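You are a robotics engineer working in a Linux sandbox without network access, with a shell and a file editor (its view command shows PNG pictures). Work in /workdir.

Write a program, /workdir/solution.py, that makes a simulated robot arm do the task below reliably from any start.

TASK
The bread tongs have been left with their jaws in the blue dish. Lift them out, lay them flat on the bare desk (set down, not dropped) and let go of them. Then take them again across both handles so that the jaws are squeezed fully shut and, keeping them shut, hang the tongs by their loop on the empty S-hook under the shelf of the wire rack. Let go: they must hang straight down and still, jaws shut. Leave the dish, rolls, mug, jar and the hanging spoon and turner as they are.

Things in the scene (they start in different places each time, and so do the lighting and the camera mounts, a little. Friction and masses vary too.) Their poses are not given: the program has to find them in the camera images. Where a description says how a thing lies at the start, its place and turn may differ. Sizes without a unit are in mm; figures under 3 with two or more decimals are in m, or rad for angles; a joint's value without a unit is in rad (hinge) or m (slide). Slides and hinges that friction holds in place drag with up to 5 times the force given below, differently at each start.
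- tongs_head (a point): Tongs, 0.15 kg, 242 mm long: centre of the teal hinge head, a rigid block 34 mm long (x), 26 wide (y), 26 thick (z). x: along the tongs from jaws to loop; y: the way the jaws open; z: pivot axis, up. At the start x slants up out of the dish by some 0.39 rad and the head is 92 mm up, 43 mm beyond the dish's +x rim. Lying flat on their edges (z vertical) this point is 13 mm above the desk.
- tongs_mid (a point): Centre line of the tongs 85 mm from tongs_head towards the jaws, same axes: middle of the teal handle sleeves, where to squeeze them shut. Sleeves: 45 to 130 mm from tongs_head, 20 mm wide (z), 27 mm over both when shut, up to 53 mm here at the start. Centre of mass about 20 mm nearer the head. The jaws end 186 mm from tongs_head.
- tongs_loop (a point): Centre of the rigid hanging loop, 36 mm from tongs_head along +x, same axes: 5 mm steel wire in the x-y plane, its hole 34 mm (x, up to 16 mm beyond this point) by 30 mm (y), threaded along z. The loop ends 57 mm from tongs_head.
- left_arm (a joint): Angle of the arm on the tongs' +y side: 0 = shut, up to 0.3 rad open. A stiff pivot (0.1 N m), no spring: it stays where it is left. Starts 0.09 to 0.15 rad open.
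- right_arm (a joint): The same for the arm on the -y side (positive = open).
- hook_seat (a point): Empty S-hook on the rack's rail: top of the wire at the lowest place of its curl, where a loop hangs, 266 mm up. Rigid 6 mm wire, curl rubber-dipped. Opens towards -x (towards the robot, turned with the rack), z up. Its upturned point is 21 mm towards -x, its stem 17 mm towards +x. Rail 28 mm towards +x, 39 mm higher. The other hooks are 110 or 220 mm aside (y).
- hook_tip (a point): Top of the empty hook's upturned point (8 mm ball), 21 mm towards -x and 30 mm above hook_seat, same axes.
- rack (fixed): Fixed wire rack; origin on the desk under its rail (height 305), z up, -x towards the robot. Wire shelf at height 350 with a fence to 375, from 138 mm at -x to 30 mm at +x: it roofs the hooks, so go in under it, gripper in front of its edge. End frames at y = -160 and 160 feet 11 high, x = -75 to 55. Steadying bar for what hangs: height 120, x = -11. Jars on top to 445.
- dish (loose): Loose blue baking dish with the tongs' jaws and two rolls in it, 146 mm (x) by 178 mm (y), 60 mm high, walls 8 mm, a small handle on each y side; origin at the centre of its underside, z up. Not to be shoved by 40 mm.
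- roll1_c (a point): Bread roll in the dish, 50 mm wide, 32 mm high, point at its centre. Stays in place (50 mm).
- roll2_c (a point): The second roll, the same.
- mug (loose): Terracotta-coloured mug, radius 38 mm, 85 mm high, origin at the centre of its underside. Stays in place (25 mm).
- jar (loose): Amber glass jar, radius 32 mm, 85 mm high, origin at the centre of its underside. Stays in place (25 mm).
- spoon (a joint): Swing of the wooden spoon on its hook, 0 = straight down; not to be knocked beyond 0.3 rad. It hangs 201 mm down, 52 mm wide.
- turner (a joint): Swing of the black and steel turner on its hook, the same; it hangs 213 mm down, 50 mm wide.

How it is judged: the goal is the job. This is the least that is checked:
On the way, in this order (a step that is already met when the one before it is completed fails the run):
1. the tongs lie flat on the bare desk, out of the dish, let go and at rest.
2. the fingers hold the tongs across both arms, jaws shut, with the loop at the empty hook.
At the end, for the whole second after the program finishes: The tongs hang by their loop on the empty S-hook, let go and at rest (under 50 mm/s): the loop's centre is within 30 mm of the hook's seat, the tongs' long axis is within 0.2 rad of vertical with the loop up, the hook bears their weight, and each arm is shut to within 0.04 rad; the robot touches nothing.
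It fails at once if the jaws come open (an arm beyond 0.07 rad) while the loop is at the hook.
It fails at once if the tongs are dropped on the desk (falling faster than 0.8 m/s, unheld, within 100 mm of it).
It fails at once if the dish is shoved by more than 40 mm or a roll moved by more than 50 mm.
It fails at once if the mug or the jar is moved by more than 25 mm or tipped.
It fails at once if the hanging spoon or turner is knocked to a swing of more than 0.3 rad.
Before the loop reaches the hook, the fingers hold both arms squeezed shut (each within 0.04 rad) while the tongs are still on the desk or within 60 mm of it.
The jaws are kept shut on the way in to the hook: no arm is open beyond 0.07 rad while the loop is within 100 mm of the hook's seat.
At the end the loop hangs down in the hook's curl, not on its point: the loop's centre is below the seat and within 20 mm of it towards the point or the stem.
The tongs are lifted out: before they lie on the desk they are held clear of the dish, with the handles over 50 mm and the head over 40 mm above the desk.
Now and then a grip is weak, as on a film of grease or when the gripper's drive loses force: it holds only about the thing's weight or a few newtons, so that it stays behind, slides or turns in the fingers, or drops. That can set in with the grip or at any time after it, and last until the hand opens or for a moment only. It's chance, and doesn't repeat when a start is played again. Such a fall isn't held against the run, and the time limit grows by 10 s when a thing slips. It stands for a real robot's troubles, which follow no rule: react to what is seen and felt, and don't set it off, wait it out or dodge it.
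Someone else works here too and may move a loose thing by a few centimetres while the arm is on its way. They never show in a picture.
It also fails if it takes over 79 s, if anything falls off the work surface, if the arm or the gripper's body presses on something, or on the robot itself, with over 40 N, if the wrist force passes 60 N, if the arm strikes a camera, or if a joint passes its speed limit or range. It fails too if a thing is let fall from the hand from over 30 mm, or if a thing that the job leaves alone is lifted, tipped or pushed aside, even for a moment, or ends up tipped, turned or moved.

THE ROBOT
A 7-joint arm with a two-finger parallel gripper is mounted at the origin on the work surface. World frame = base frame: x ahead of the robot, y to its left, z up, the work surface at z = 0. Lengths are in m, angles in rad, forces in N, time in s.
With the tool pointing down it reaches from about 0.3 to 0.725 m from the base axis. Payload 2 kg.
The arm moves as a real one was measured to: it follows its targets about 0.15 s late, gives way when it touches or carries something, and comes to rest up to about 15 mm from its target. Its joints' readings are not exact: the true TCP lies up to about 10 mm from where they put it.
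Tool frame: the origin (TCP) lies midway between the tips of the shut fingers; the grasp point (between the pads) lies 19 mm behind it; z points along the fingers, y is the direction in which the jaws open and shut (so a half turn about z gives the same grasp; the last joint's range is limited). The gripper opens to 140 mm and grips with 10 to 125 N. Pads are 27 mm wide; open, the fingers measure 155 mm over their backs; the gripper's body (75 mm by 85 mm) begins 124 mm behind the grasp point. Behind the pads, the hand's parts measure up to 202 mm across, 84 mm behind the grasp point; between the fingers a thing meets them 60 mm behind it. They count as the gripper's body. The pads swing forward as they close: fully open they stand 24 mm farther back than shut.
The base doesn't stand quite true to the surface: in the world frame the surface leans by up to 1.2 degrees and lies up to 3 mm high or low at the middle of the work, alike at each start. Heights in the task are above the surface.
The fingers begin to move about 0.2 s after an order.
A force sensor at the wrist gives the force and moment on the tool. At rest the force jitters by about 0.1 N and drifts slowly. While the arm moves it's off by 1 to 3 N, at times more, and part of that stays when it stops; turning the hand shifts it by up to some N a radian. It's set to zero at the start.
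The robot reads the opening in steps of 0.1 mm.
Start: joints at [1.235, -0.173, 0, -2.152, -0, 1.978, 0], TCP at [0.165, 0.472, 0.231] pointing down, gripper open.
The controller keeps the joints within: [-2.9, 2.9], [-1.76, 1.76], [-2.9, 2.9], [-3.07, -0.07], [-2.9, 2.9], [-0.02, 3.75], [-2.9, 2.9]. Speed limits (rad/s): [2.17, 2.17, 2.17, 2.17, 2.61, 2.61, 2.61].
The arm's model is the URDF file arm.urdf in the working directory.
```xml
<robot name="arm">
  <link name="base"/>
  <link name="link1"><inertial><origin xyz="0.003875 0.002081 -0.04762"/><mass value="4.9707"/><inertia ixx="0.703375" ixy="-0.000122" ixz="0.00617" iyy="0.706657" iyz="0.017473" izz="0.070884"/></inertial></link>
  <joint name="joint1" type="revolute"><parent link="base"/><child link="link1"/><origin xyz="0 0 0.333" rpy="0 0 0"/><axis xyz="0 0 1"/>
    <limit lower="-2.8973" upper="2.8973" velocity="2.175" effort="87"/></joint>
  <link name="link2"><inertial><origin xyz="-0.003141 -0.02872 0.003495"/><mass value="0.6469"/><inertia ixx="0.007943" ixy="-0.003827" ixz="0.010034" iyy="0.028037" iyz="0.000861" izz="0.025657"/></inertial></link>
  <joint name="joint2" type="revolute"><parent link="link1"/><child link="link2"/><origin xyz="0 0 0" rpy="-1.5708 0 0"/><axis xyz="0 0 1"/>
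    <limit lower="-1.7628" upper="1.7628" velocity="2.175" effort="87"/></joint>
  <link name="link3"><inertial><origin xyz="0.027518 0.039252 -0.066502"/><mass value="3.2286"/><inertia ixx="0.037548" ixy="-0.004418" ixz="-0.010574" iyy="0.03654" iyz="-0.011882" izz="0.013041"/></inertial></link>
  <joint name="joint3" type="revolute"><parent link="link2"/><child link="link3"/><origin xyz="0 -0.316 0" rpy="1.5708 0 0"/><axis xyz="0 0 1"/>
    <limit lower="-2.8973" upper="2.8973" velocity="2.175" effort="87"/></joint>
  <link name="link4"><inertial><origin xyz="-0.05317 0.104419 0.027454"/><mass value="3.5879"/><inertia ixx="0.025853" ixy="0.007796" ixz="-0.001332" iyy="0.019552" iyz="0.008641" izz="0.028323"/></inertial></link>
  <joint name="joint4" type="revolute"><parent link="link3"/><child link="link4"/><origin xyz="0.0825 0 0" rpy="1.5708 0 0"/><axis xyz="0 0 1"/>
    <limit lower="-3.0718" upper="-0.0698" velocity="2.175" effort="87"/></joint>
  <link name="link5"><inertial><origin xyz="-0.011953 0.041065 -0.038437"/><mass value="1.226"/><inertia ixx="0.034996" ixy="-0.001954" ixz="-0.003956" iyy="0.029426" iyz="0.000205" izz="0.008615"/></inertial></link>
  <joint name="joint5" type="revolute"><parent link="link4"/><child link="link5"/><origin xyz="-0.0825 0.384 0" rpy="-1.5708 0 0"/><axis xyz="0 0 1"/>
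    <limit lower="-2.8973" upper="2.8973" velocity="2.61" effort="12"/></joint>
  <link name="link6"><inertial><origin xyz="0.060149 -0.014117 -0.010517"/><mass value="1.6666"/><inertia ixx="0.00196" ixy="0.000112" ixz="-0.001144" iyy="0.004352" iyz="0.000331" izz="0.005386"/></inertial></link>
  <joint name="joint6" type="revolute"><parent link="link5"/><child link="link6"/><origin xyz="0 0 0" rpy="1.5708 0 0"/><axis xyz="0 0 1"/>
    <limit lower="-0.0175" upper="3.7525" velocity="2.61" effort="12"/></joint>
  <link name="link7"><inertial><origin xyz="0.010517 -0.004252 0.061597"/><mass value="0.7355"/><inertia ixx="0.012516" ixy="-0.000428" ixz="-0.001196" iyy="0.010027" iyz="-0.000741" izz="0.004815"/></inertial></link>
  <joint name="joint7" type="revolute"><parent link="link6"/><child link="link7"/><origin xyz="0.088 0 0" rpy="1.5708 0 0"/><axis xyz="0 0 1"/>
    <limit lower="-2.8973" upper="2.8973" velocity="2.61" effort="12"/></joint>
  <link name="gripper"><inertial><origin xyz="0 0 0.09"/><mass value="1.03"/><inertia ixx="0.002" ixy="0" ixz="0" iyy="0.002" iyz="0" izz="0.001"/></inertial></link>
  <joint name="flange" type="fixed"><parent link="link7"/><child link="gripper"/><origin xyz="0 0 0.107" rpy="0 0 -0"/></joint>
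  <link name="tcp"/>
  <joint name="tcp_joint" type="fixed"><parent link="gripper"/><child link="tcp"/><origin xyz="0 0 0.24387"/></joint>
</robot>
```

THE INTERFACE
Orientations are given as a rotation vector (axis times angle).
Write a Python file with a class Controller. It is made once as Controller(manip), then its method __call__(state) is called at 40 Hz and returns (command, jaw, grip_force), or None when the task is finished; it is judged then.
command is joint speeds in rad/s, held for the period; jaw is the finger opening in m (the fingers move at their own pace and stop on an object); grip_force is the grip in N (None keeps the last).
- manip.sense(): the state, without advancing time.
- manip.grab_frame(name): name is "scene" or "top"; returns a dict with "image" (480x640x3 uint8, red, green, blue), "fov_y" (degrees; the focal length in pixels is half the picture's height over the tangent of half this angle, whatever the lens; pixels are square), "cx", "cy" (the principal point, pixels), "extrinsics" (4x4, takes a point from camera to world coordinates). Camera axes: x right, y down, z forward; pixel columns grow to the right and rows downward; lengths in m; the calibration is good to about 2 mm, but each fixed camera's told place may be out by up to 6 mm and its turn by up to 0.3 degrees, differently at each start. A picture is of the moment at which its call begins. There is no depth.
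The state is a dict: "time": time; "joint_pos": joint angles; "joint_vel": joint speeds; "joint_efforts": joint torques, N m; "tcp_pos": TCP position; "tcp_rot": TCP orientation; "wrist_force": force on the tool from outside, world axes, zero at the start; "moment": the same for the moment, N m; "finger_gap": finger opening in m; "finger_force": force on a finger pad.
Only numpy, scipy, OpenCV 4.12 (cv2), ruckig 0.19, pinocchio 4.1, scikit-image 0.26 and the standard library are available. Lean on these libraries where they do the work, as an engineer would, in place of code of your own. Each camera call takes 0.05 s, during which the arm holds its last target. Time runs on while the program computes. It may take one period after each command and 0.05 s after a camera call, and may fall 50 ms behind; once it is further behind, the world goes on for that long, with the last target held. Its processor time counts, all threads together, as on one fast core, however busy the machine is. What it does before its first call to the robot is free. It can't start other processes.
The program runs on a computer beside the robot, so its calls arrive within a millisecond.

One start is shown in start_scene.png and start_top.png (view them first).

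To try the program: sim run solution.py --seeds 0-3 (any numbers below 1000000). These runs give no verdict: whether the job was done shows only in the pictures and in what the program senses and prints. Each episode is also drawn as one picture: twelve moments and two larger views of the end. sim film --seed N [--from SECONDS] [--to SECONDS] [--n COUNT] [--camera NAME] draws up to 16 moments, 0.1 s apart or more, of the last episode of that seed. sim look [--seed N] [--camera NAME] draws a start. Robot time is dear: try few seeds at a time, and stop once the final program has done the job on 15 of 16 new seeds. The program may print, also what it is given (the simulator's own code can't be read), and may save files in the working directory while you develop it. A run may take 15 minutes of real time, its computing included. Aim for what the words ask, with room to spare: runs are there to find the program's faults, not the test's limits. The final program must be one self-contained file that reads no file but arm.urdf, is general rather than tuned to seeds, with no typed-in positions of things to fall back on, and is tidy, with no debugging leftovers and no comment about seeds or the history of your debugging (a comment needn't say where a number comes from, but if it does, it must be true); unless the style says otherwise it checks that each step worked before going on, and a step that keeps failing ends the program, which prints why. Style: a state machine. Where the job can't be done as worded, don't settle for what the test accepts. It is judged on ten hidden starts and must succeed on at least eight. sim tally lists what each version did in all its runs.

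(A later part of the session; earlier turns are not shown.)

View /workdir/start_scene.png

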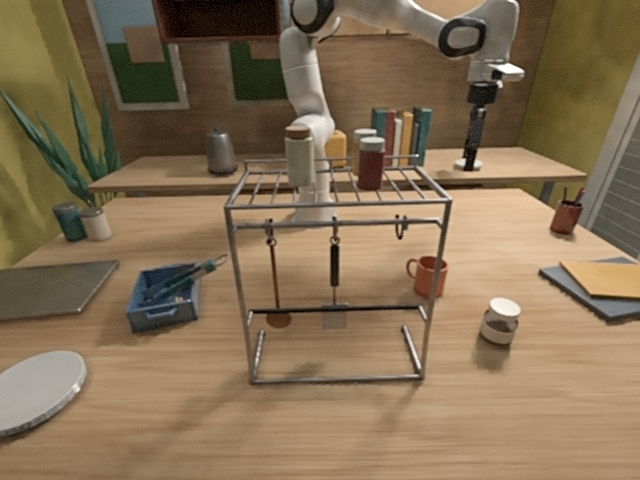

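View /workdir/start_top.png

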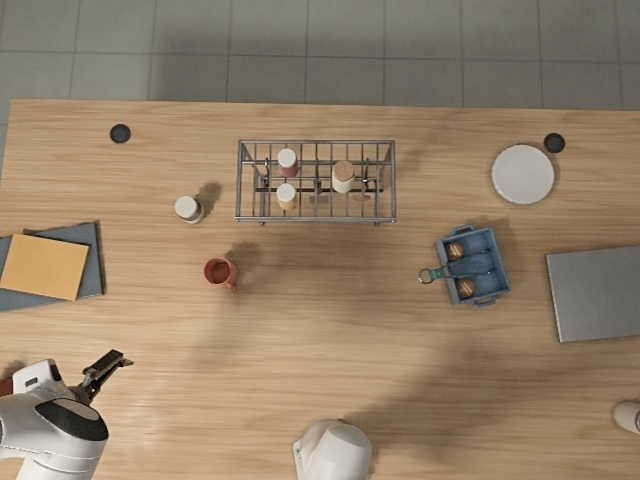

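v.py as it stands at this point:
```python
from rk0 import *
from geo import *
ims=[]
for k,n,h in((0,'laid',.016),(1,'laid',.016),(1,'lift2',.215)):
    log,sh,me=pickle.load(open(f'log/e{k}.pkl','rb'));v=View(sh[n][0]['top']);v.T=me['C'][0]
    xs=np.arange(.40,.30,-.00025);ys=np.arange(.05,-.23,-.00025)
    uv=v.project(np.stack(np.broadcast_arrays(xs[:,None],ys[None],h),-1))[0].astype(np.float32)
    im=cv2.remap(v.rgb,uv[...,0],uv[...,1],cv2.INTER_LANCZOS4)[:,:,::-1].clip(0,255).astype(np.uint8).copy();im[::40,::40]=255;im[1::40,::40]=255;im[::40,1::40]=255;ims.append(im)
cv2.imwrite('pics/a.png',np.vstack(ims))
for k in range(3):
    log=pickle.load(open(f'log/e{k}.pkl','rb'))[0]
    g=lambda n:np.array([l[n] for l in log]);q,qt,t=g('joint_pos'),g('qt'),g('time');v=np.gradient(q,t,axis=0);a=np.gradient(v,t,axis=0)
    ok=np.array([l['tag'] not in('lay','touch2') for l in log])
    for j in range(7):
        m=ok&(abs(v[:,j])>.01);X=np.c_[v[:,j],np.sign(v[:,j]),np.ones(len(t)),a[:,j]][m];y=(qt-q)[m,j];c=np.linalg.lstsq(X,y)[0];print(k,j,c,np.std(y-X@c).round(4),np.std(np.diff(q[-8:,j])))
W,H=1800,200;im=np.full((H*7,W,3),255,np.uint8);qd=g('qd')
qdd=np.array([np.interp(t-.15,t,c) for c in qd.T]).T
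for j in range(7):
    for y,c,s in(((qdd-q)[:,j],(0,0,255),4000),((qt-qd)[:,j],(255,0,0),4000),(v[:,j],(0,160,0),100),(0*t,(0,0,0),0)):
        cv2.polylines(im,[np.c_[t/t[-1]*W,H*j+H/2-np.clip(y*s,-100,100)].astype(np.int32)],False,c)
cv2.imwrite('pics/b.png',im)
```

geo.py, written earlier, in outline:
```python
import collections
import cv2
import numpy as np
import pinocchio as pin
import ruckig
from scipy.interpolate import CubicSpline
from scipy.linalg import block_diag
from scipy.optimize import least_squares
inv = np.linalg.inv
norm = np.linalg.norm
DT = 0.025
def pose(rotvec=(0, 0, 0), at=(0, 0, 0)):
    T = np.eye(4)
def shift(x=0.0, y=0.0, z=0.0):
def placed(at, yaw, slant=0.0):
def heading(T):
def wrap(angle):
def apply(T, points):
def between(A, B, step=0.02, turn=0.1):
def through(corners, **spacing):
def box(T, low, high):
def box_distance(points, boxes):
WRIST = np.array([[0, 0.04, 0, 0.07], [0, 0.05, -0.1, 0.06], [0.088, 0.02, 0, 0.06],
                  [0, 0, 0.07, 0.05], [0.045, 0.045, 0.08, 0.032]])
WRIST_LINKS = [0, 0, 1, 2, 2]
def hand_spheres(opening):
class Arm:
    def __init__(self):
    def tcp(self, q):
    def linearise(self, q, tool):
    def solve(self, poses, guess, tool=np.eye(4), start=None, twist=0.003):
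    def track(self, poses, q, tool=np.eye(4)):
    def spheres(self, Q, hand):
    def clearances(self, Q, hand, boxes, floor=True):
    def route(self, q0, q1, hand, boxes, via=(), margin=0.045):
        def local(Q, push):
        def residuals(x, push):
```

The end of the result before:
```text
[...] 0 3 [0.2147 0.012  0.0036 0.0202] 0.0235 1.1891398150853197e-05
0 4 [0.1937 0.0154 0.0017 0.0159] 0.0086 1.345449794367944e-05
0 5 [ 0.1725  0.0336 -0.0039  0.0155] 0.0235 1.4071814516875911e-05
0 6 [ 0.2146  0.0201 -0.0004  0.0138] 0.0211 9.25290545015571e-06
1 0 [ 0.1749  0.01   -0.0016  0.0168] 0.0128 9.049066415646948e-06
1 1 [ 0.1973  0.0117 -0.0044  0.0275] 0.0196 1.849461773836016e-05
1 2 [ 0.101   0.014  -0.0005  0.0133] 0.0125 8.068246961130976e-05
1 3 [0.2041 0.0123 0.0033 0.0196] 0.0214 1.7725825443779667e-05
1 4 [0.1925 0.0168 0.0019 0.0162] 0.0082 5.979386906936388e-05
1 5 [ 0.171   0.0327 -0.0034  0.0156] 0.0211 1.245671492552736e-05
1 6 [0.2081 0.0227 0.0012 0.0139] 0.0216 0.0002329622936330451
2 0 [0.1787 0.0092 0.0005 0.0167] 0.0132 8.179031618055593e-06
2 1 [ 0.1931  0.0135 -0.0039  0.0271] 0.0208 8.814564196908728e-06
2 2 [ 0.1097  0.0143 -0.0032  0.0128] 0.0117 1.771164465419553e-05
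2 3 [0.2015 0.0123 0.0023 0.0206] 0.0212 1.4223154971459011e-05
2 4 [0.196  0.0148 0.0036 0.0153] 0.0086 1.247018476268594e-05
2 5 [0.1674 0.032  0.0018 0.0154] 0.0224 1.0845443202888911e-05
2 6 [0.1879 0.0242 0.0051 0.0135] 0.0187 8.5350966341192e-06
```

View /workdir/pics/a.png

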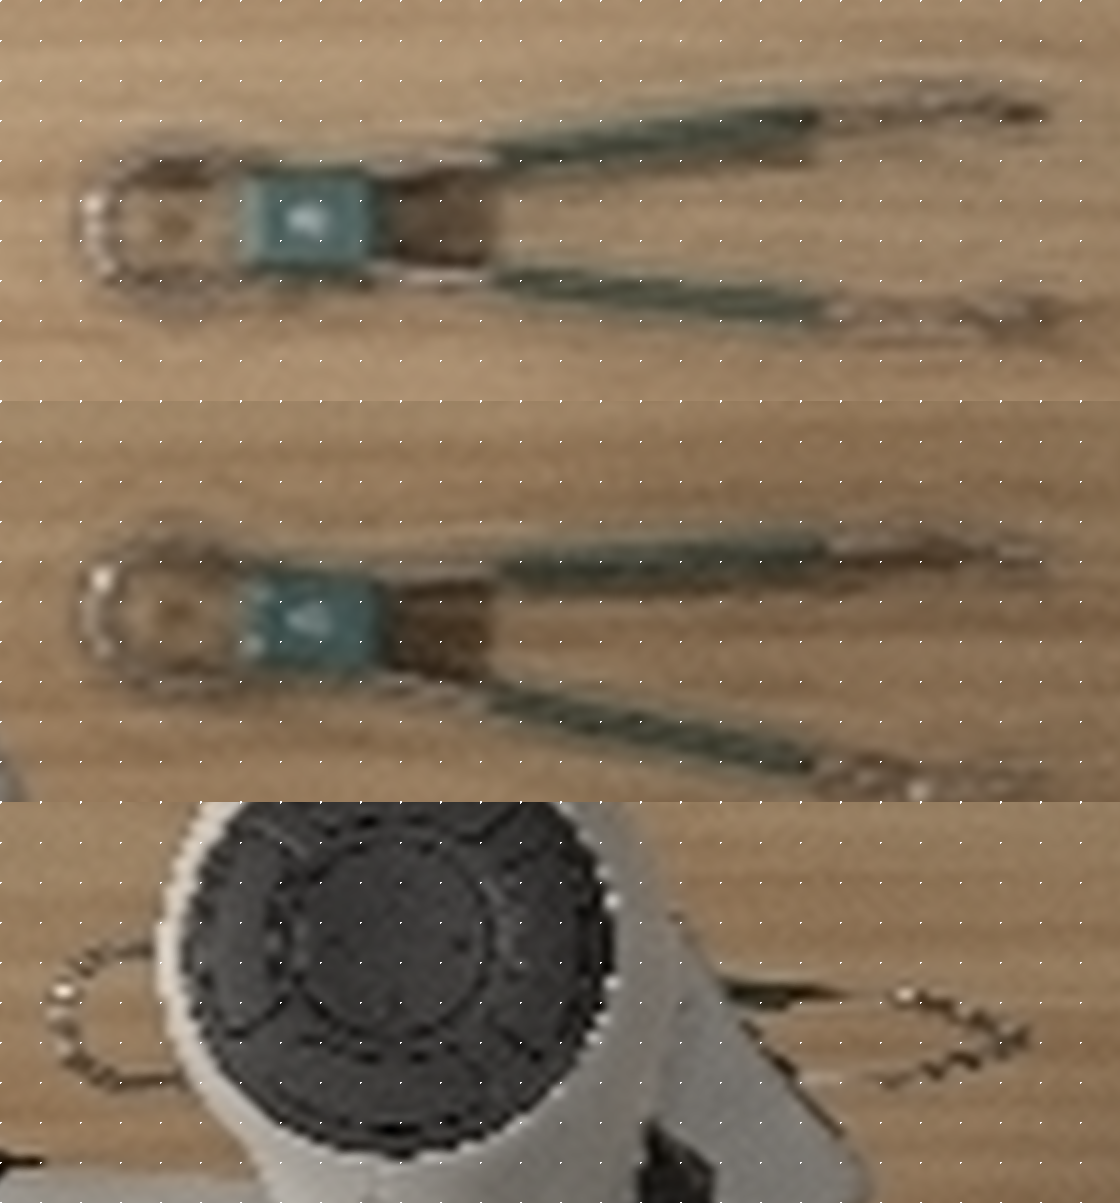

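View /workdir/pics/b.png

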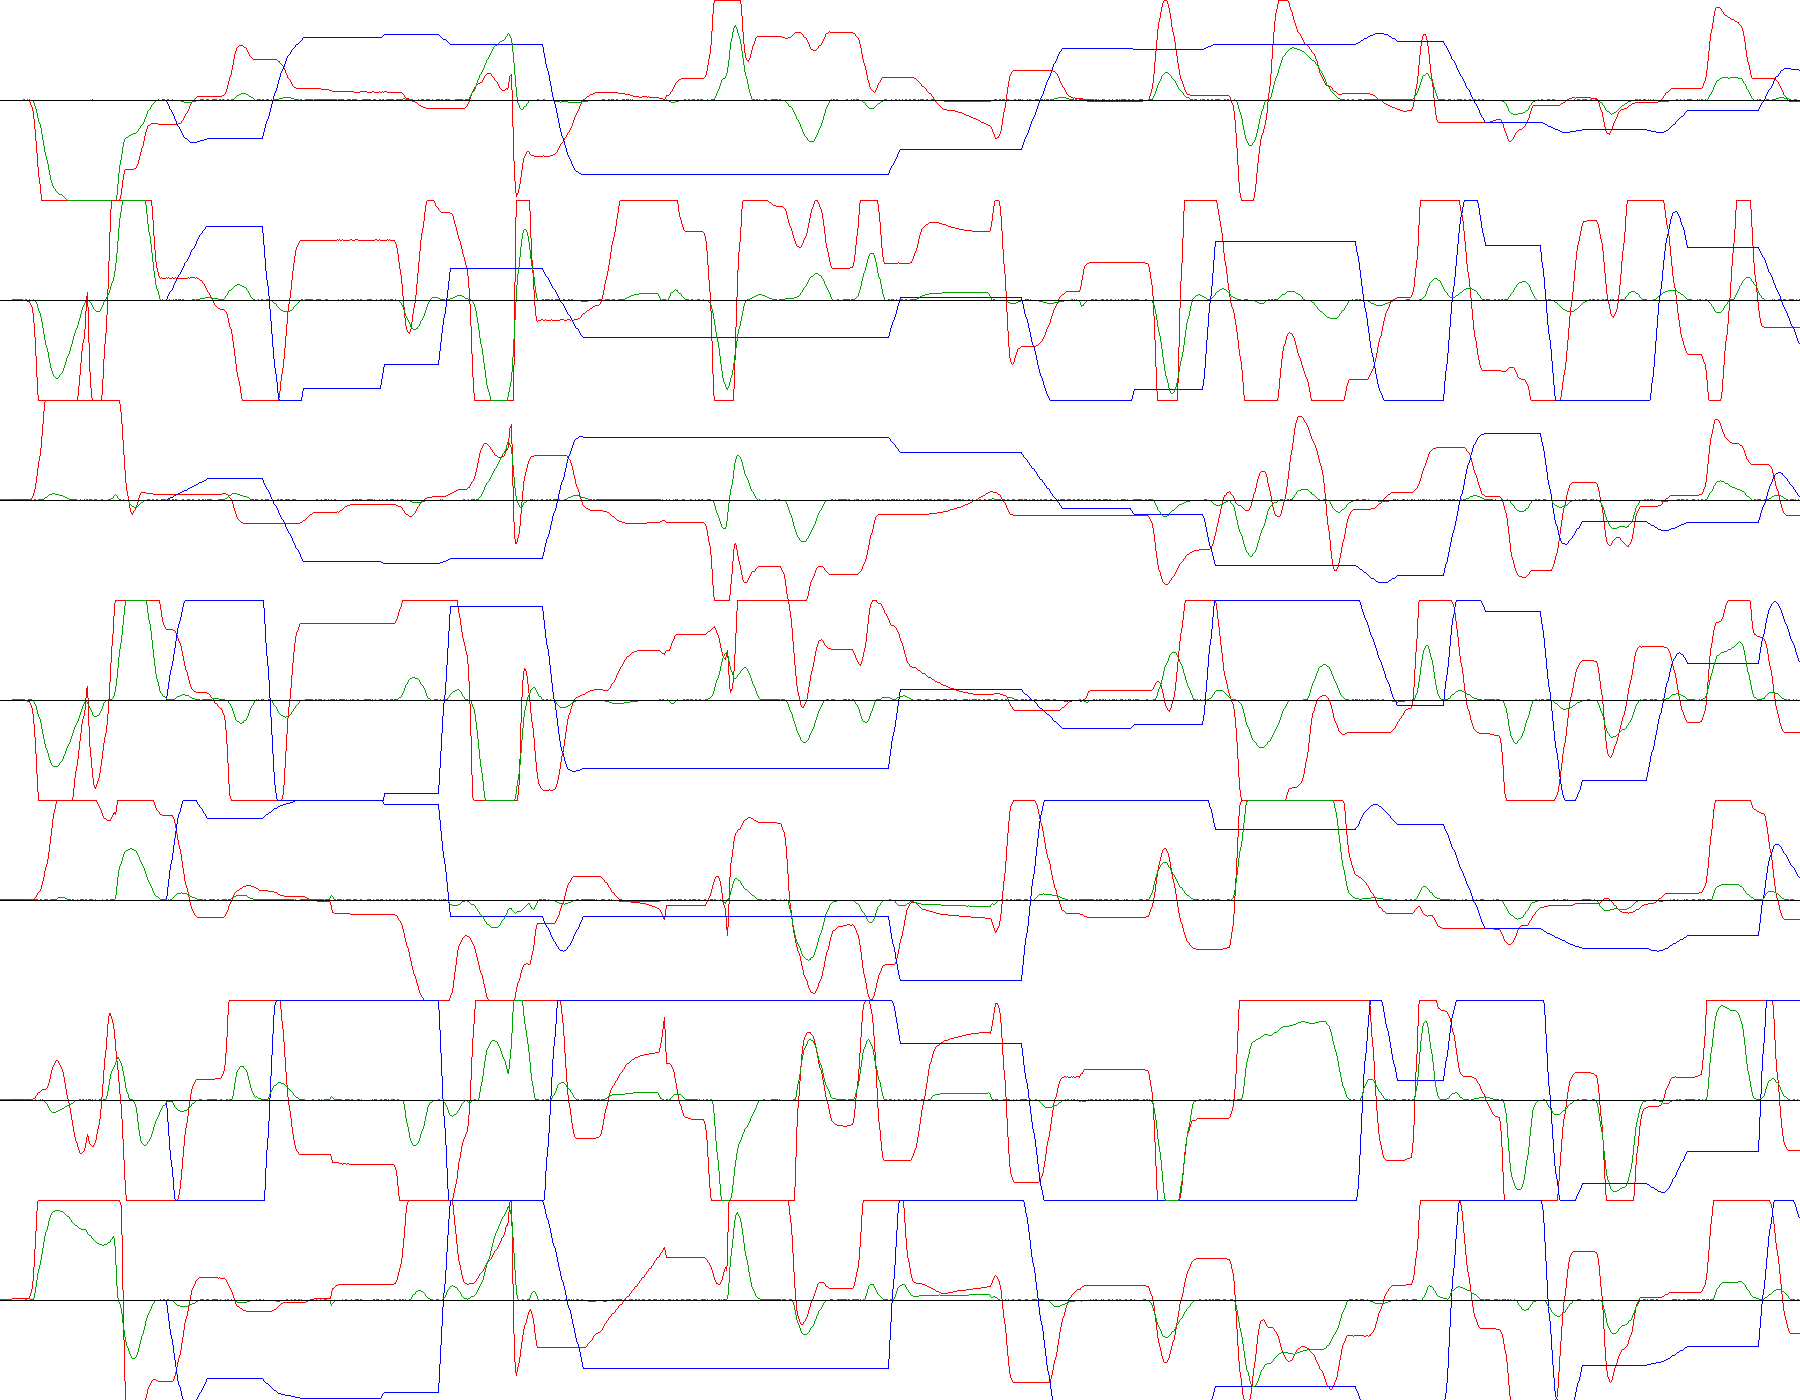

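```bash
cd /workdir; cat > v.py <<'E'
import pickle,numpy as np,pinocchio as pin
np.set_printoptions(precision=4,suppress=True,linewidth=200)
from scipy.optimize import least_squares
for k in range(3):
    log=pickle.load(open(f'log/e{k}.pkl','rb'))[0]
    g=lambda n:np.array([l[n] for l in log]);q,qt,t=g('joint_pos'),g('qt'),g('time');v=np.gradient(q,t,axis=0);a=np.gradient(v,t,axis=0)
    ok=np.array([l['tag'] not in('lay','touch2','close','close2') for l in log])
    if k==0: print(np.unique(np.diff(t).round(3),return_counts=True))
    for j in range(7):
      best=[]
      for d in np.arange(0,.2,.0125):
        qq=np.interp(t-d,t+.025,qt[:,j])
        m=ok&(abs(v[:,j])>.01);X=np.c_[v[:,j],np.sign(v[:,j]),np.ones(len(t)),a[:,j]][m];y=(qq-q[:,j])[m];c=np.linalg.lstsq(X,y)[0];best.append((np.std(y-X@c).round(4),d,c))
      print(k,j,*min(best,key=lambda b:b[0]))
i0=np.searchsorted(t,8.6)
print(np.c_[t,qt[:,[1,3,5]],q[:,[1,3,5]],v[:,[1,3,5]]][i0:i0+130:2])
E
python v.py
```

```text
(array([0.025, 0.125, 0.517]), array([1484,   13,    1]))
0 0 0.0104 0.08750000000000001 [ 0.0646  0.0136 -0.0014  0.0063]
0 1 0.0144 0.08750000000000001 [ 0.1177  0.011  -0.0034  0.0119]
0 2 0.0129 0.0125 [0.0848 0.0159 0.0011 0.0099]
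0 3 0.0191 0.1375 [0.0725 0.0073 0.003  0.0015]
0 4 0.0069 0.05 [0.1214 0.0159 0.0019 0.0057]
0 5 0.0188 0.07500000000000001 [ 0.0932  0.0291 -0.0041  0.0049]
0 6 0.0158 0.08750000000000001 [0.1131 0.0174 0.     0.0014]
1 0 0.0085 0.1 [ 0.0602  0.0089 -0.0005  0.0055]
1 1 0.0132 0.07500000000000001 [ 0.1272  0.0094 -0.0044  0.0132]
1 2 0.0119 0.0125 [ 0.0778  0.0133 -0.0007  0.0102]
1 3 0.0172 0.1375 [0.0679 0.0068 0.0028 0.0014]
1 4 0.007 0.037500000000000006 [0.1321 0.0172 0.0023 0.0074]
1 5 0.0164 0.07500000000000001 [ 0.0922  0.0283 -0.0034  0.0049]
1 6 0.0167 0.07500000000000001 [0.1178 0.021  0.0019 0.0021]
2 0 0.0078 0.1375 [0.0281 0.0079 0.0018 0.0035]
2 1 0.0131 0.07500000000000001 [ 0.1255  0.0108 -0.0036  0.0132]
2 2 0.0108 0.037500000000000006 [ 0.0641  0.0138 -0.0029  0.0074]
2 3 0.0167 0.1375 [0.0671 0.0062 0.0021 0.0022]
2 4 0.0066 0.0625 [0.111  0.0151 0.0034 0.004 ]
2 5 0.0175 0.08750000000000001 [0.0786 0.0271 0.0017 0.0041]
2 6 0.0152 0.0625 [0.1135 0.022  0.0053 0.0041]
[[ 8.6167  0.2841 -1.9011  1.9829  0.3151 -1.9165  2.0207 -0.0075  0.015   0.0001]
 [ 8.6667  0.2728 -1.8916  1.9629  0.3142 -1.9152  2.0207 -0.0343  0.0398 -0.0002]
 [ 8.7167  0.2617 -1.8809  1.9421  0.3114 -1.9125  2.0207 -0.0827  0.0747 -0.0141]
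 [ 8.7667  0.2513 -1.8695  1.9212  0.3058 -1.9074  2.0175 -0.142   0.1308 -0.1366]
 [ 8.8167  0.2414 -1.8572  1.9     0.2972 -1.8994  2.0067 -0.203   0.1841 -0.2875]
 [ 8.8667  0.2323 -1.8443  1.8789  0.2857 -1.8894  1.9891 -0.2526  0.2106 -0.3964]
 [ 8.9167  0.2245 -1.8317  1.8594  0.2721 -1.8786  1.9681 -0.2831  0.2205 -0.4393]
 [ 8.9667  0.2183 -1.8206  1.8429  0.2576 -1.8675  1.9456 -0.2934  0.2188 -0.4533]
 [ 9.0167  0.2142 -1.8125  1.8312  0.2431 -1.8567  1.9231 -0.2804  0.2101 -0.4388]
 [ 9.0667  0.2119 -1.8078  1.8246  0.2298 -1.8467  1.9021 -0.2506  0.1905 -0.3973]
 [ 9.1167  0.2109 -1.8058  1.8218  0.2183 -1.8378  1.8838 -0.2051  0.1577 -0.3287]
 [ 9.1667  0.2107 -1.8054  1.8212  0.2094 -1.8311  1.8695 -0.1485  0.1104 -0.237 ]
 [ 9.2167  0.2107 -1.8054  1.8212  0.2035 -1.8269  1.8601 -0.0859  0.0583 -0.1408]
 [ 9.2667  0.2107 -1.8054  1.8212  0.2008 -1.8251  1.8553 -0.0248  0.0152 -0.0567]
 [ 9.3167  0.2107 -1.8054  1.8212  0.2007 -1.825   1.8539  0.0132 -0.     -0.0203]
 [ 9.3667  0.2107 -1.8054  1.8212  0.2018 -1.825   1.853   0.0234 -0.0001 -0.0094]
 [ 9.4167  0.2107 -1.8054  1.8212  0.203  -1.825   1.8529  0.0235  0.0003 -0.0001]
 [ 9.4667  0.2107 -1.8054  1.8212  0.204  -1.825   1.8528  0.0174 -0.0004  0.0002]
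 [ 9.5167  0.2152 -1.7968  1.8096  0.2047 -1.825   1.8528  0.0096  0.     -0.    ]
 [ 9.5667  0.2196 -1.7882  1.798   0.205  -1.825   1.8528  0.0023 -0.     -0.0025]
 [ 9.6167  0.224  -1.7796  1.7865  0.205  -1.825   1.8522 -0.0002  0.0011 -0.0307]
 [ 9.6667  0.2283 -1.771   1.7754  0.205  -1.8248  1.8494  0.0003  0.0087 -0.0844]
 [ 9.7167  0.2327 -1.7626  1.7653  0.2051 -1.8238  1.8438  0.0056  0.0381 -0.1386]
 [ 9.7667  0.2348 -1.7585  1.7609  0.2056 -1.8209  1.8359  0.0167  0.0744 -0.1677]
 [ 9.9167  0.2339 -1.76    1.7616  0.2112 -1.8044  1.8112  0.0463  0.1012 -0.1033]
 [ 9.9667  0.2302 -1.7653  1.7644  0.2134 -1.8001  1.8073  0.0423  0.0703 -0.0564]
 [10.0167  0.2221 -1.7772  1.7706  0.2154 -1.7973  1.8053  0.0347  0.0397 -0.0272]
 [10.0667  0.2082 -1.7977  1.7813  0.2168 -1.7962  1.8045  0.0199  0.007  -0.0095]
 [10.1167  0.1883 -1.8268  1.7965  0.2175 -1.7962  1.8039  0.0076 -0.0002 -0.0215]
 [10.1667  0.1621 -1.8647  1.8162  0.2176 -1.7962  1.8025  0.0006 -0.0033 -0.0253]
 [10.2167  0.1295 -1.9114  1.8404  0.2175 -1.797   1.8019 -0.0148 -0.0502 -0.0019]
 [10.2667  0.0904 -1.9668  1.869   0.2154 -1.8023  1.8019 -0.0822 -0.1751  0.0003]
 [10.3167  0.0454 -2.0295  1.9011  0.2087 -1.8151  1.8019 -0.1952 -0.3454 -0.0002]
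 [10.3667 -0.004  -2.0971  1.9351  0.1955 -1.8369  1.8021 -0.3376 -0.5354  0.0394]
 [10.4167 -0.0561 -2.1668  1.9695  0.1746 -1.8691  1.8077 -0.5003 -0.7517  0.1984]
 [10.4667 -0.1097 -2.2368  2.003   0.1455 -1.912   1.8219 -0.6625 -0.9576  0.3596]
 [10.5167 -0.1647 -2.3068  2.035   0.1086 -1.9645  1.843  -0.8109 -1.1344  0.4736]
 [10.5667 -0.2195 -2.3744  2.0642  0.0647 -2.0249  1.8687 -0.9367 -1.2713  0.5444]
 [10.6167 -0.273  -2.4383  2.0898  0.0152 -2.0911  1.897  -1.0362 -1.3686  0.5822]
 [10.6667 -0.325  -2.4983  2.1115 -0.0385 -2.1613  1.9266 -1.104  -1.4256  0.5953]
 [10.7167 -0.3753 -2.5544  2.1295 -0.0948 -2.2332  1.9562 -1.142  -1.4395  0.5842]
 [10.7667 -0.4242 -2.6063  2.1431 -0.1523 -2.3047  1.9848 -1.1498 -1.4156  0.5534]
 [10.8167 -0.469  -2.6538  2.1543 -0.2096 -2.3743  2.0114 -1.1352 -1.359   0.5056]
 [10.8667 -0.5189 -2.6971  2.1549 -0.2655 -2.4404  2.0352 -1.0999 -1.2808  0.4438]
 [10.9167 -0.5251 -2.7323  2.1864 -0.3194 -2.5022  2.0557 -1.0516 -1.1867  0.3769]
 [10.9667 -0.4819 -2.7589  2.2552 -0.3706 -2.5589  2.0725 -0.9965 -1.0787  0.285 ]
 [11.0167 -0.4431 -2.7811  2.3156 -0.4186 -2.6103  2.0858 -0.8964 -1.0026  0.3537]
 [11.0667 -0.405  -2.7978  2.3699 -0.4582 -2.6606  2.1134 -0.651  -1.0189  0.7805]
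 [11.1167 -0.3716 -2.8097  2.415  -0.4824 -2.7118  2.1624 -0.2974 -1.0101  1.131 ]
 [11.1667 -0.3432 -2.8181  2.4516 -0.4878 -2.7603  2.224   0.0698 -0.9082  1.2845]
 [11.2167 -0.3208 -2.8237  2.4794 -0.4764 -2.8014  2.2886  0.3666 -0.7156  1.2585]
 [11.2667 -0.3051 -2.8272  2.4984 -0.4521 -2.8312  2.3482  0.5794 -0.4669  1.1057]
 [11.3167 -0.2962 -2.829   2.509  -0.4198 -2.8482  2.3985  0.6879 -0.2242  0.8957]
 [11.3667 -0.2924 -2.8297  2.5136 -0.3845 -2.8542  2.4377  0.6982 -0.0359  0.6773]
 [11.4167 -0.2915 -2.8299  2.5146 -0.3513 -2.8536  2.4676  0.6121  0.0352  0.5295]
 [11.4667 -0.2915 -2.8299  2.5146 -0.324  -2.8508  2.4894  0.4636  0.0818  0.3255]
 [11.5167 -0.2915 -2.8299  2.5146 -0.3055 -2.8455  2.5     0.273   0.122   0.1137]
 [11.5667 -0.2915 -2.8299  2.5146 -0.2963 -2.8392  2.502   0.107   0.1155  0.0046]
 [11.6167 -0.2915 -2.8299  2.5146 -0.2941 -2.8346  2.502   0.0046  0.0697  0.0003]
 [11.6667 -0.2915 -2.8299  2.5146 -0.2945 -2.8319  2.502  -0.0045  0.037  -0.0005]
 [11.7167 -0.2915 -2.8299  2.5146 -0.2945 -2.8309  2.502   0.0004  0.0066  0.0003]
 [11.7667 -0.2925 -2.8344  2.5239 -0.2945 -2.8309  2.502  -0.0004 -0.     -0.0001]
 [11.8167 -0.2935 -2.8389  2.5333 -0.2945 -2.8309  2.502   0.0002  0.0003  0.0002]
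 [11.8667 -0.2945 -2.8434  2.5426 -0.2945 -2.8309  2.502   0.0002 -0.     -0.0003]
 [11.9167 -0.2955 -2.8479  2.552  -0.2945 -2.8309  2.5021  0.0001 -0.0002  0.0091]]
```

```bash
cd /workdir; cat > v.py <<'E'
import pickle,numpy as np,pinocchio as pin
from scipy.optimize import least_squares
np.set_printoptions(precision=3,suppress=True,linewidth=200)
m=pin.buildModelFromUrdf('arm.urdf');D=m.createData();f=m.getFrameId('tcp')
for k in range(3):
  log=pickle.load(open(f'log/e{k}.pkl','rb'))[0]
  g=lambda n:np.array([l[n] for l in log]);q,qt,t,v,tau=g('joint_pos'),g('qt'),g('time'),g('joint_vel'),g('joint_efforts');a=np.gradient(v,t,axis=0)
  ok=np.array([l['tag'] not in('lay','touch2','close','close2','up') for l in log])&(np.gradient(t)<.03)
  dyn=np.array([pin.rnea(m,D,*x).copy()-pin.rnea(m,D,x[0],0*x[0],0*x[0]).copy() for x in zip(q,v,a)])
  J=np.array([pin.computeFrameJacobian(m,D,x,f,pin.LOCAL_WORLD_ALIGNED).copy() for x in q])
  for off in (0,.12,.244):
   Jo=J.copy()
   for i,x in enumerate(q):
      pin.framesForwardKinematics(m,D,x);Jo[i,:3]+=pin.skew(D.oMf[f].rotation[:,2]*off)@J[i,3:]
   Kl=Jo[:,:3].transpose(0,2,1)@Jo[:,:3];Kr=Jo[:,3:].transpose(0,2,1)@Jo[:,3:];mv=lambda A,x:np.einsum('nij,nj->ni',A,x)
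   mask=ok[:,None]&(abs(v)>.02)
   def res(p):
    e=np.array([np.interp(t-p[0],t+.025,c) for c in qt.T]).T-q
    r=p[1:8]*e+p[8]*mv(Kl,e)+p[9]*mv(Kr,e)-p[10:17]*v-p[17]*mv(Kl,v)-p[18]*mv(Kr,v)-dyn-p[19]*a-p[20:27]*np.sign(v)
    return (r/(p[1:8]+p[8]*np.einsum('nii->ni',Kl)+p[9]*np.einsum('nii->ni',Kr)))[mask]
   r=least_squares(res,np.r_[.04,40,30,50,25,35,25,10,400,15,4,6,5,5,3,2,1,37,2,.1,[.5]*7],loss='soft_l1',f_scale=.001,x_scale='jac');p=r.x
   print(k,off,np.median(abs(r.fun)).round(5),'d',p[0].round(3),'K',p[1:10],'D',p[10:19],p[19].round(2),'f',p[20:])
E
python v.py
```

```text
0 0 0.004 d 0.076 K [ 91.229  65.905  56.674  50.735 190.491  53.167  46.244 454.849  41.799] D [ 9.139  8.889  2.841  8.058 16.689  4.239  4.113 -0.162  5.828] 0.18 f [1.393 1.34  0.355 1.059 3.532 3.085 1.703]
0 0.12 0.00314 d 0.076 K [ 49.205  49.592  72.44   38.115 114.166  45.866  29.182 574.974  31.396] D [6.146 8.087 5.452 6.798 9.927 3.368 2.67  9.766 4.229] 0.12 f [0.926 0.752 0.775 1.442 2.2   2.11  1.152]
0 0.244 0.00272 d 0.077 K [ 42.574  39.255  66.675  38.52   40.958  22.095  10.035 632.102  14.651] D [ 4.999  8.969  5.695  6.239  3.523  1.283  0.953 22.049  1.861] 0.03 f [0.86  0.239 0.932 1.59  0.818 0.856 0.455]
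1 0 0.00424 d 0.081 K [107.834  68.735  56.243  66.737 116.293  46.868  35.69  406.777  40.125] D [11.236  9.116  2.313  9.381  9.41   3.686  2.988 -3.178  5.229] 0.12 f [0.414 1.289 0.487 0.924 2.626 2.726 1.444]
1 0.12 0.00331 d 0.078 K [ 36.935  50.374  54.979  45.373  94.463  48.247  24.966 608.465  31.251] D [ 5.383  8.308  4.585  7.652  7.874  3.765  2.234 11.726  4.064] 0.1 f [0.245 0.607 0.47  1.38  2.101 2.083 1.052]
1 0.244 0.00267 d 0.077 K [ 39.789  39.837  56.401  43.851  40.004  23.566   7.887 657.538  13.077] D [ 4.496  9.162  5.4    6.754  3.426  1.547  0.736 25.484  1.643] 0.02 f [0.822 0.106 0.698 1.543 0.881 0.837 0.383]
2 0 0.0038 d 0.074 K [132.951  67.016 104.088  57.288 130.912  48.222  48.873 403.608  36.357] D [13.273  8.802  0.146  9.549 12.831  3.639  4.089 -0.804  5.456] 0.19 f [1.051 1.291 1.363 0.324 2.392 2.717 1.842]
2 0.12 0.00286 d 0.072 K [ 51.305  50.799  76.108  30.052  76.05   44.29   31.961 544.109  29.145] D [6.438 8.311 4.066 6.16  7.291 3.251 2.779 9.441 4.222] 0.15 f [0.71  0.765 0.823 0.859 1.543 1.987 1.286]
2 0.244 0.00226 d 0.079 K [ 42.58   41.598  65.086  44.319  41.76   19.677  13.555 647.31   17.382] D [ 4.764  9.425  5.731  6.746  3.603  1.019  1.095 21.15   2.263] 0.04 f [0.909 0.246 0.879 1.398 0.888 0.782 0.607]
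```

```bash
cd /workdir; cat > servo.py <<'E'


class Servo:
    """Turns a joint reference into speed commands for the soft, sticky arm.

    The arm behaves as a delayed spring and damper, partly in the joints and partly at the
    flange, with dry friction. Its target is led by the stretch that this model predicts, and
    feedback takes out the rest.
    """

    JOINT_STIFFNESS = np.diag([41.0, 38, 60, 38, 40, 23, 10])
    FLANGE_STIFFNESS = np.diag([650.0] * 3 + [15.0] * 3)
    JOINT_DAMPING = np.diag([4.7, 9, 5.6, 6.5, 3.5, 1.3, 0.9])
    FLANGE_DAMPING = np.diag([23.0] * 3 + [1.9] * 3)
    FRICTION = np.array([0.85, 0.5, 0.85, 1.3, 0.85, 0.8, 0.42])
    DELAY = 4

    def __init__(self, arm, q):
        self.arm = arm
        self.flange = arm.model.getFrameId("gripper")
        self.target = q.copy()
        self.history = collections.deque([q] * (self.DELAY + 1), self.DELAY + 1)
        self.trim = np.zeros(7)

    def command(self, reference, q):
        model, data, past = self.arm.model, self.arm.data, self.history
        past.append(reference)
        speed = (past[-1] - past[-2]) / DT
        accel = np.clip((past[-1] - 2 * past[-2] + past[-3]) / DT ** 2, -6, 6)
        error = np.clip(past[0] - q, -0.03, 0.03)
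        J = pin.computeFrameJacobian(model, data, q, self.flange, pin.LOCAL)
        stiffness = self.JOINT_STIFFNESS + J.T @ self.FLANGE_STIFFNESS @ J
        torque = ((self.JOINT_DAMPING + J.T @ self.FLANGE_DAMPING @ J) @ speed
                  + KA * pin.crba(model, data, q) @ accel
                  + KF * self.FRICTION * np.clip(speed / VS + error / ES, -1, 1))
        self.trim = np.clip(self.trim + KI * DT * error, -0.03, 0.03)
        wanted = reference + np.linalg.solve(stiffness, torque) + KP * error + self.trim
        wanted = np.clip(wanted, model.lowerPositionLimit + 0.03, model.upperPositionLimit - 0.03)
        command = np.clip((wanted - self.target) / DT, -1.9, 1.9)
        self.target += command * DT
        return command
E
cat > simt.py <<'E'
from geo import *
KA=KF=VS=ES=KI=KP=0
exec(open('servo.py').read())
A=Arm();m=A.model;D=m.createData();fl=m.getFrameId('gripper')
G=shift(-.072,0,-.005)@pose((0,np.radians(10),0))@pose((0,np.pi,0));tool=inv(G)@shift(.036)
H=pose((0,0,.1),(.64,.1,.266))
def L(dx,dz,b): return H@placed((dx,0,dz),0,np.radians(90-b))
P=[L(-.13,.03,35)];P+=through(P+[L(-.045,.04,35),L(-.014,.015,35),L(-.005,-.007,20),L(0,-.015,2)],step=.008,turn=.05)
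Q=A.solve(P,[[0,-.3,0,-2.6,2.3,2.3+np.arccos(T[2,0]),.5] for T in P],tool,twist=.15)[0]
def traj(Q,speed):
    P=np.array([(A.tcp(q)@tool)[:3,3] for q in Q]);d=np.maximum(np.abs(np.diff(Q,axis=0)).max(1)/min(1.4,speed*15),norm(np.diff(P,axis=0),axis=1)/speed)+1e-6
    u=np.r_[0,np.cumsum(d)];sp=CubicSpline(u,Q)
    i=ruckig.InputParameter(1);i.target_position=[u[-1]];i.max_velocity=[1];i.max_acceleration=[3];i.max_jerk=[15];tr=ruckig.Trajectory(1);ruckig.Ruckig(1).calculate(i,tr)
    return [sp(tr.at_time(min(t,tr.duration))[0][0]) for t in np.arange(DT,tr.duration+DT,DT)]
segs=[traj(np.linspace(Q[0]+[.2,.2,0,0,-2,-.8,1],Q[0],10),.4),[Q[0]]*24,traj(Q[:12],.1),[Q[11]]*16,traj(Q[11:],.04),[Q[-1]]*40]
def run(fs):
    q=segs[0][0].copy();v=np.zeros(7);S=Servo(A,q.copy());buf=collections.deque([q.copy()]*15,15);h=.005;out=[];tg=q.copy()
    fr=np.array([.86,.5,.85,1.4,.86,.82,.48])*fs
    for sg in segs:
        E=[]
        for r in sg:
            c=S.command(r,q.copy());E.append(norm((A.tcp(S.history[0])@tool-A.tcp(q)@tool)[:3,3]))
            for _ in range(5):
                tg=tg+c*h;buf.append(tg);J=pin.computeFrameJacobian(m,D,q,fl,pin.LOCAL);K=np.diag([40,30,50,25,35,25,10])+J.T@np.diag([750]*3+[15]*3)@J;B=S.JOINT_DAMPING+J.T@S.FLANGE_DAMPING@J
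                M=pin.crba(m,D,q)+.05*np.eye(7);Z=M+h*B;b=M@v+h*(K@(buf[2]-q)+J.T@np.r_[A.tcp(q)[:3,:3].T@[0,0,-1.5],0,0,0])
                for it in range(8):
                    for j in range(7):
                        x=b[j]-Z[j]@v+Z[j,j]*v[j];v[j]=np.sign(x)*max(abs(x)-h*fr[j],0)/Z[j,j]
                q=q+v*h
        out.append((max(E)*1e3,E[-1]*1e3))
    return ' '.join('%.1f/%.1f'%o for o in out)
for KA,KF,VS,ES,KI,KP in((0,0,1,1,3,0),(.7,.8,.02,1,3,0),(.7,.8,.02,1,3,.4),(.7,.8,.02,.005,2,.3),(.7,.8,.01,.01,3,.3),(.7,1,.01,.01,2,.3),(.7,.8,.01,.02,4,.5),(.7,.9,.005,.02,3,.6)):
    print((KA,KF,VS,ES,KI,KP));[print('    ',run(f)) for f in(.7,1,1.3)]
E
OMP_NUM_THREADS=1 python simt.py
```

```text
(0, 0, 1, 1, 3, 0)
     8.0/4.3 4.5/1.0 7.2/2.7 2.8/2.7 6.7/2.5 2.3/0.5
     8.1/4.4 4.6/1.0 9.1/3.7 3.6/3.5 7.6/2.4 2.2/1.4
     8.4/4.2 4.4/1.0 10.6/5.7 5.7/5.1 10.4/3.1 3.0/1.8
(0.7, 0.8, 0.02, 1, 3, 0)
     7.0/4.2 4.5/2.5 2.9/1.5 1.6/1.4 2.8/0.8 0.8/0.4
     6.9/4.3 4.6/3.0 5.7/1.5 1.5/1.5 3.9/0.8 0.7/0.7
     6.8/4.4 4.7/2.8 7.4/1.5 1.5/1.5 5.6/0.4 0.4/0.4
(0.7, 0.8, 0.02, 1, 3, 0.4)
     5.4/3.3 3.5/2.5 2.3/0.9 1.0/1.0 3.1/1.1 1.1/0.4
     5.5/3.3 3.5/2.8 4.2/1.0 1.1/1.1 3.7/0.6 0.6/0.2
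     5.5/3.4 3.6/2.7 5.7/1.4 1.6/1.6 4.9/0.2 0.2/0.2
(0.7, 0.8, 0.02, 0.005, 2, 0.3)
     6.0/3.4 3.6/1.8 2.3/1.2 1.2/1.1 2.8/1.2 1.1/0.6
     5.8/3.4 3.7/1.6 2.2/1.0 1.1/1.1 3.6/0.6 0.7/0.6
     5.6/3.6 3.7/1.6 4.0/0.9 1.0/1.0 5.3/0.2 0.7/0.4
(0.7, 0.8, 0.01, 0.01, 3, 0.3)
     5.6/3.5 3.6/1.6 1.8/1.4 1.6/1.1 2.8/0.9 0.9/0.9
     5.6/3.5 3.6/1.7 3.5/0.4 0.5/0.5 3.2/0.5 0.5/0.4
     5.7/3.6 3.7/1.6 4.9/0.4 0.5/0.5 4.6/0.2 0.4/0.3
(0.7, 1, 0.01, 0.01, 2, 0.3)
     6.2/3.5 3.7/2.4 2.5/1.6 1.7/0.9 2.7/1.2 1.2/1.2
     6.0/3.4 3.7/2.6 2.5/1.0 1.1/1.1 2.9/0.5 0.5/0.5
     5.8/3.5 3.7/2.5 3.2/0.3 0.3/0.3 3.6/0.3 0.3/0.3
(0.7, 0.8, 0.01, 0.02, 4, 0.5)
     4.6/3.2 3.2/1.1 2.4/1.8 2.0/0.8 3.5/0.6 0.7/0.5
     5.0/3.2 3.2/1.6 4.6/1.7 1.6/1.3 3.5/1.1 1.1/0.6
     5.3/3.2 3.2/1.5 5.6/1.7 1.7/1.0 4.4/0.8 1.0/0.9
(0.7, 0.9, 0.005, 0.02, 3, 0.6)
     4.6/3.1 3.1/1.7 2.2/2.1 2.2/1.1 3.3/1.4 1.4/0.9
     4.7/3.0 3.0/2.0 3.3/1.1 0.9/0.8 3.7/1.8 1.8/0.6
     4.9/3.0 3.0/1.9 4.3/1.4 1.1/0.6 4.6/1.4 1.5/1.1
```

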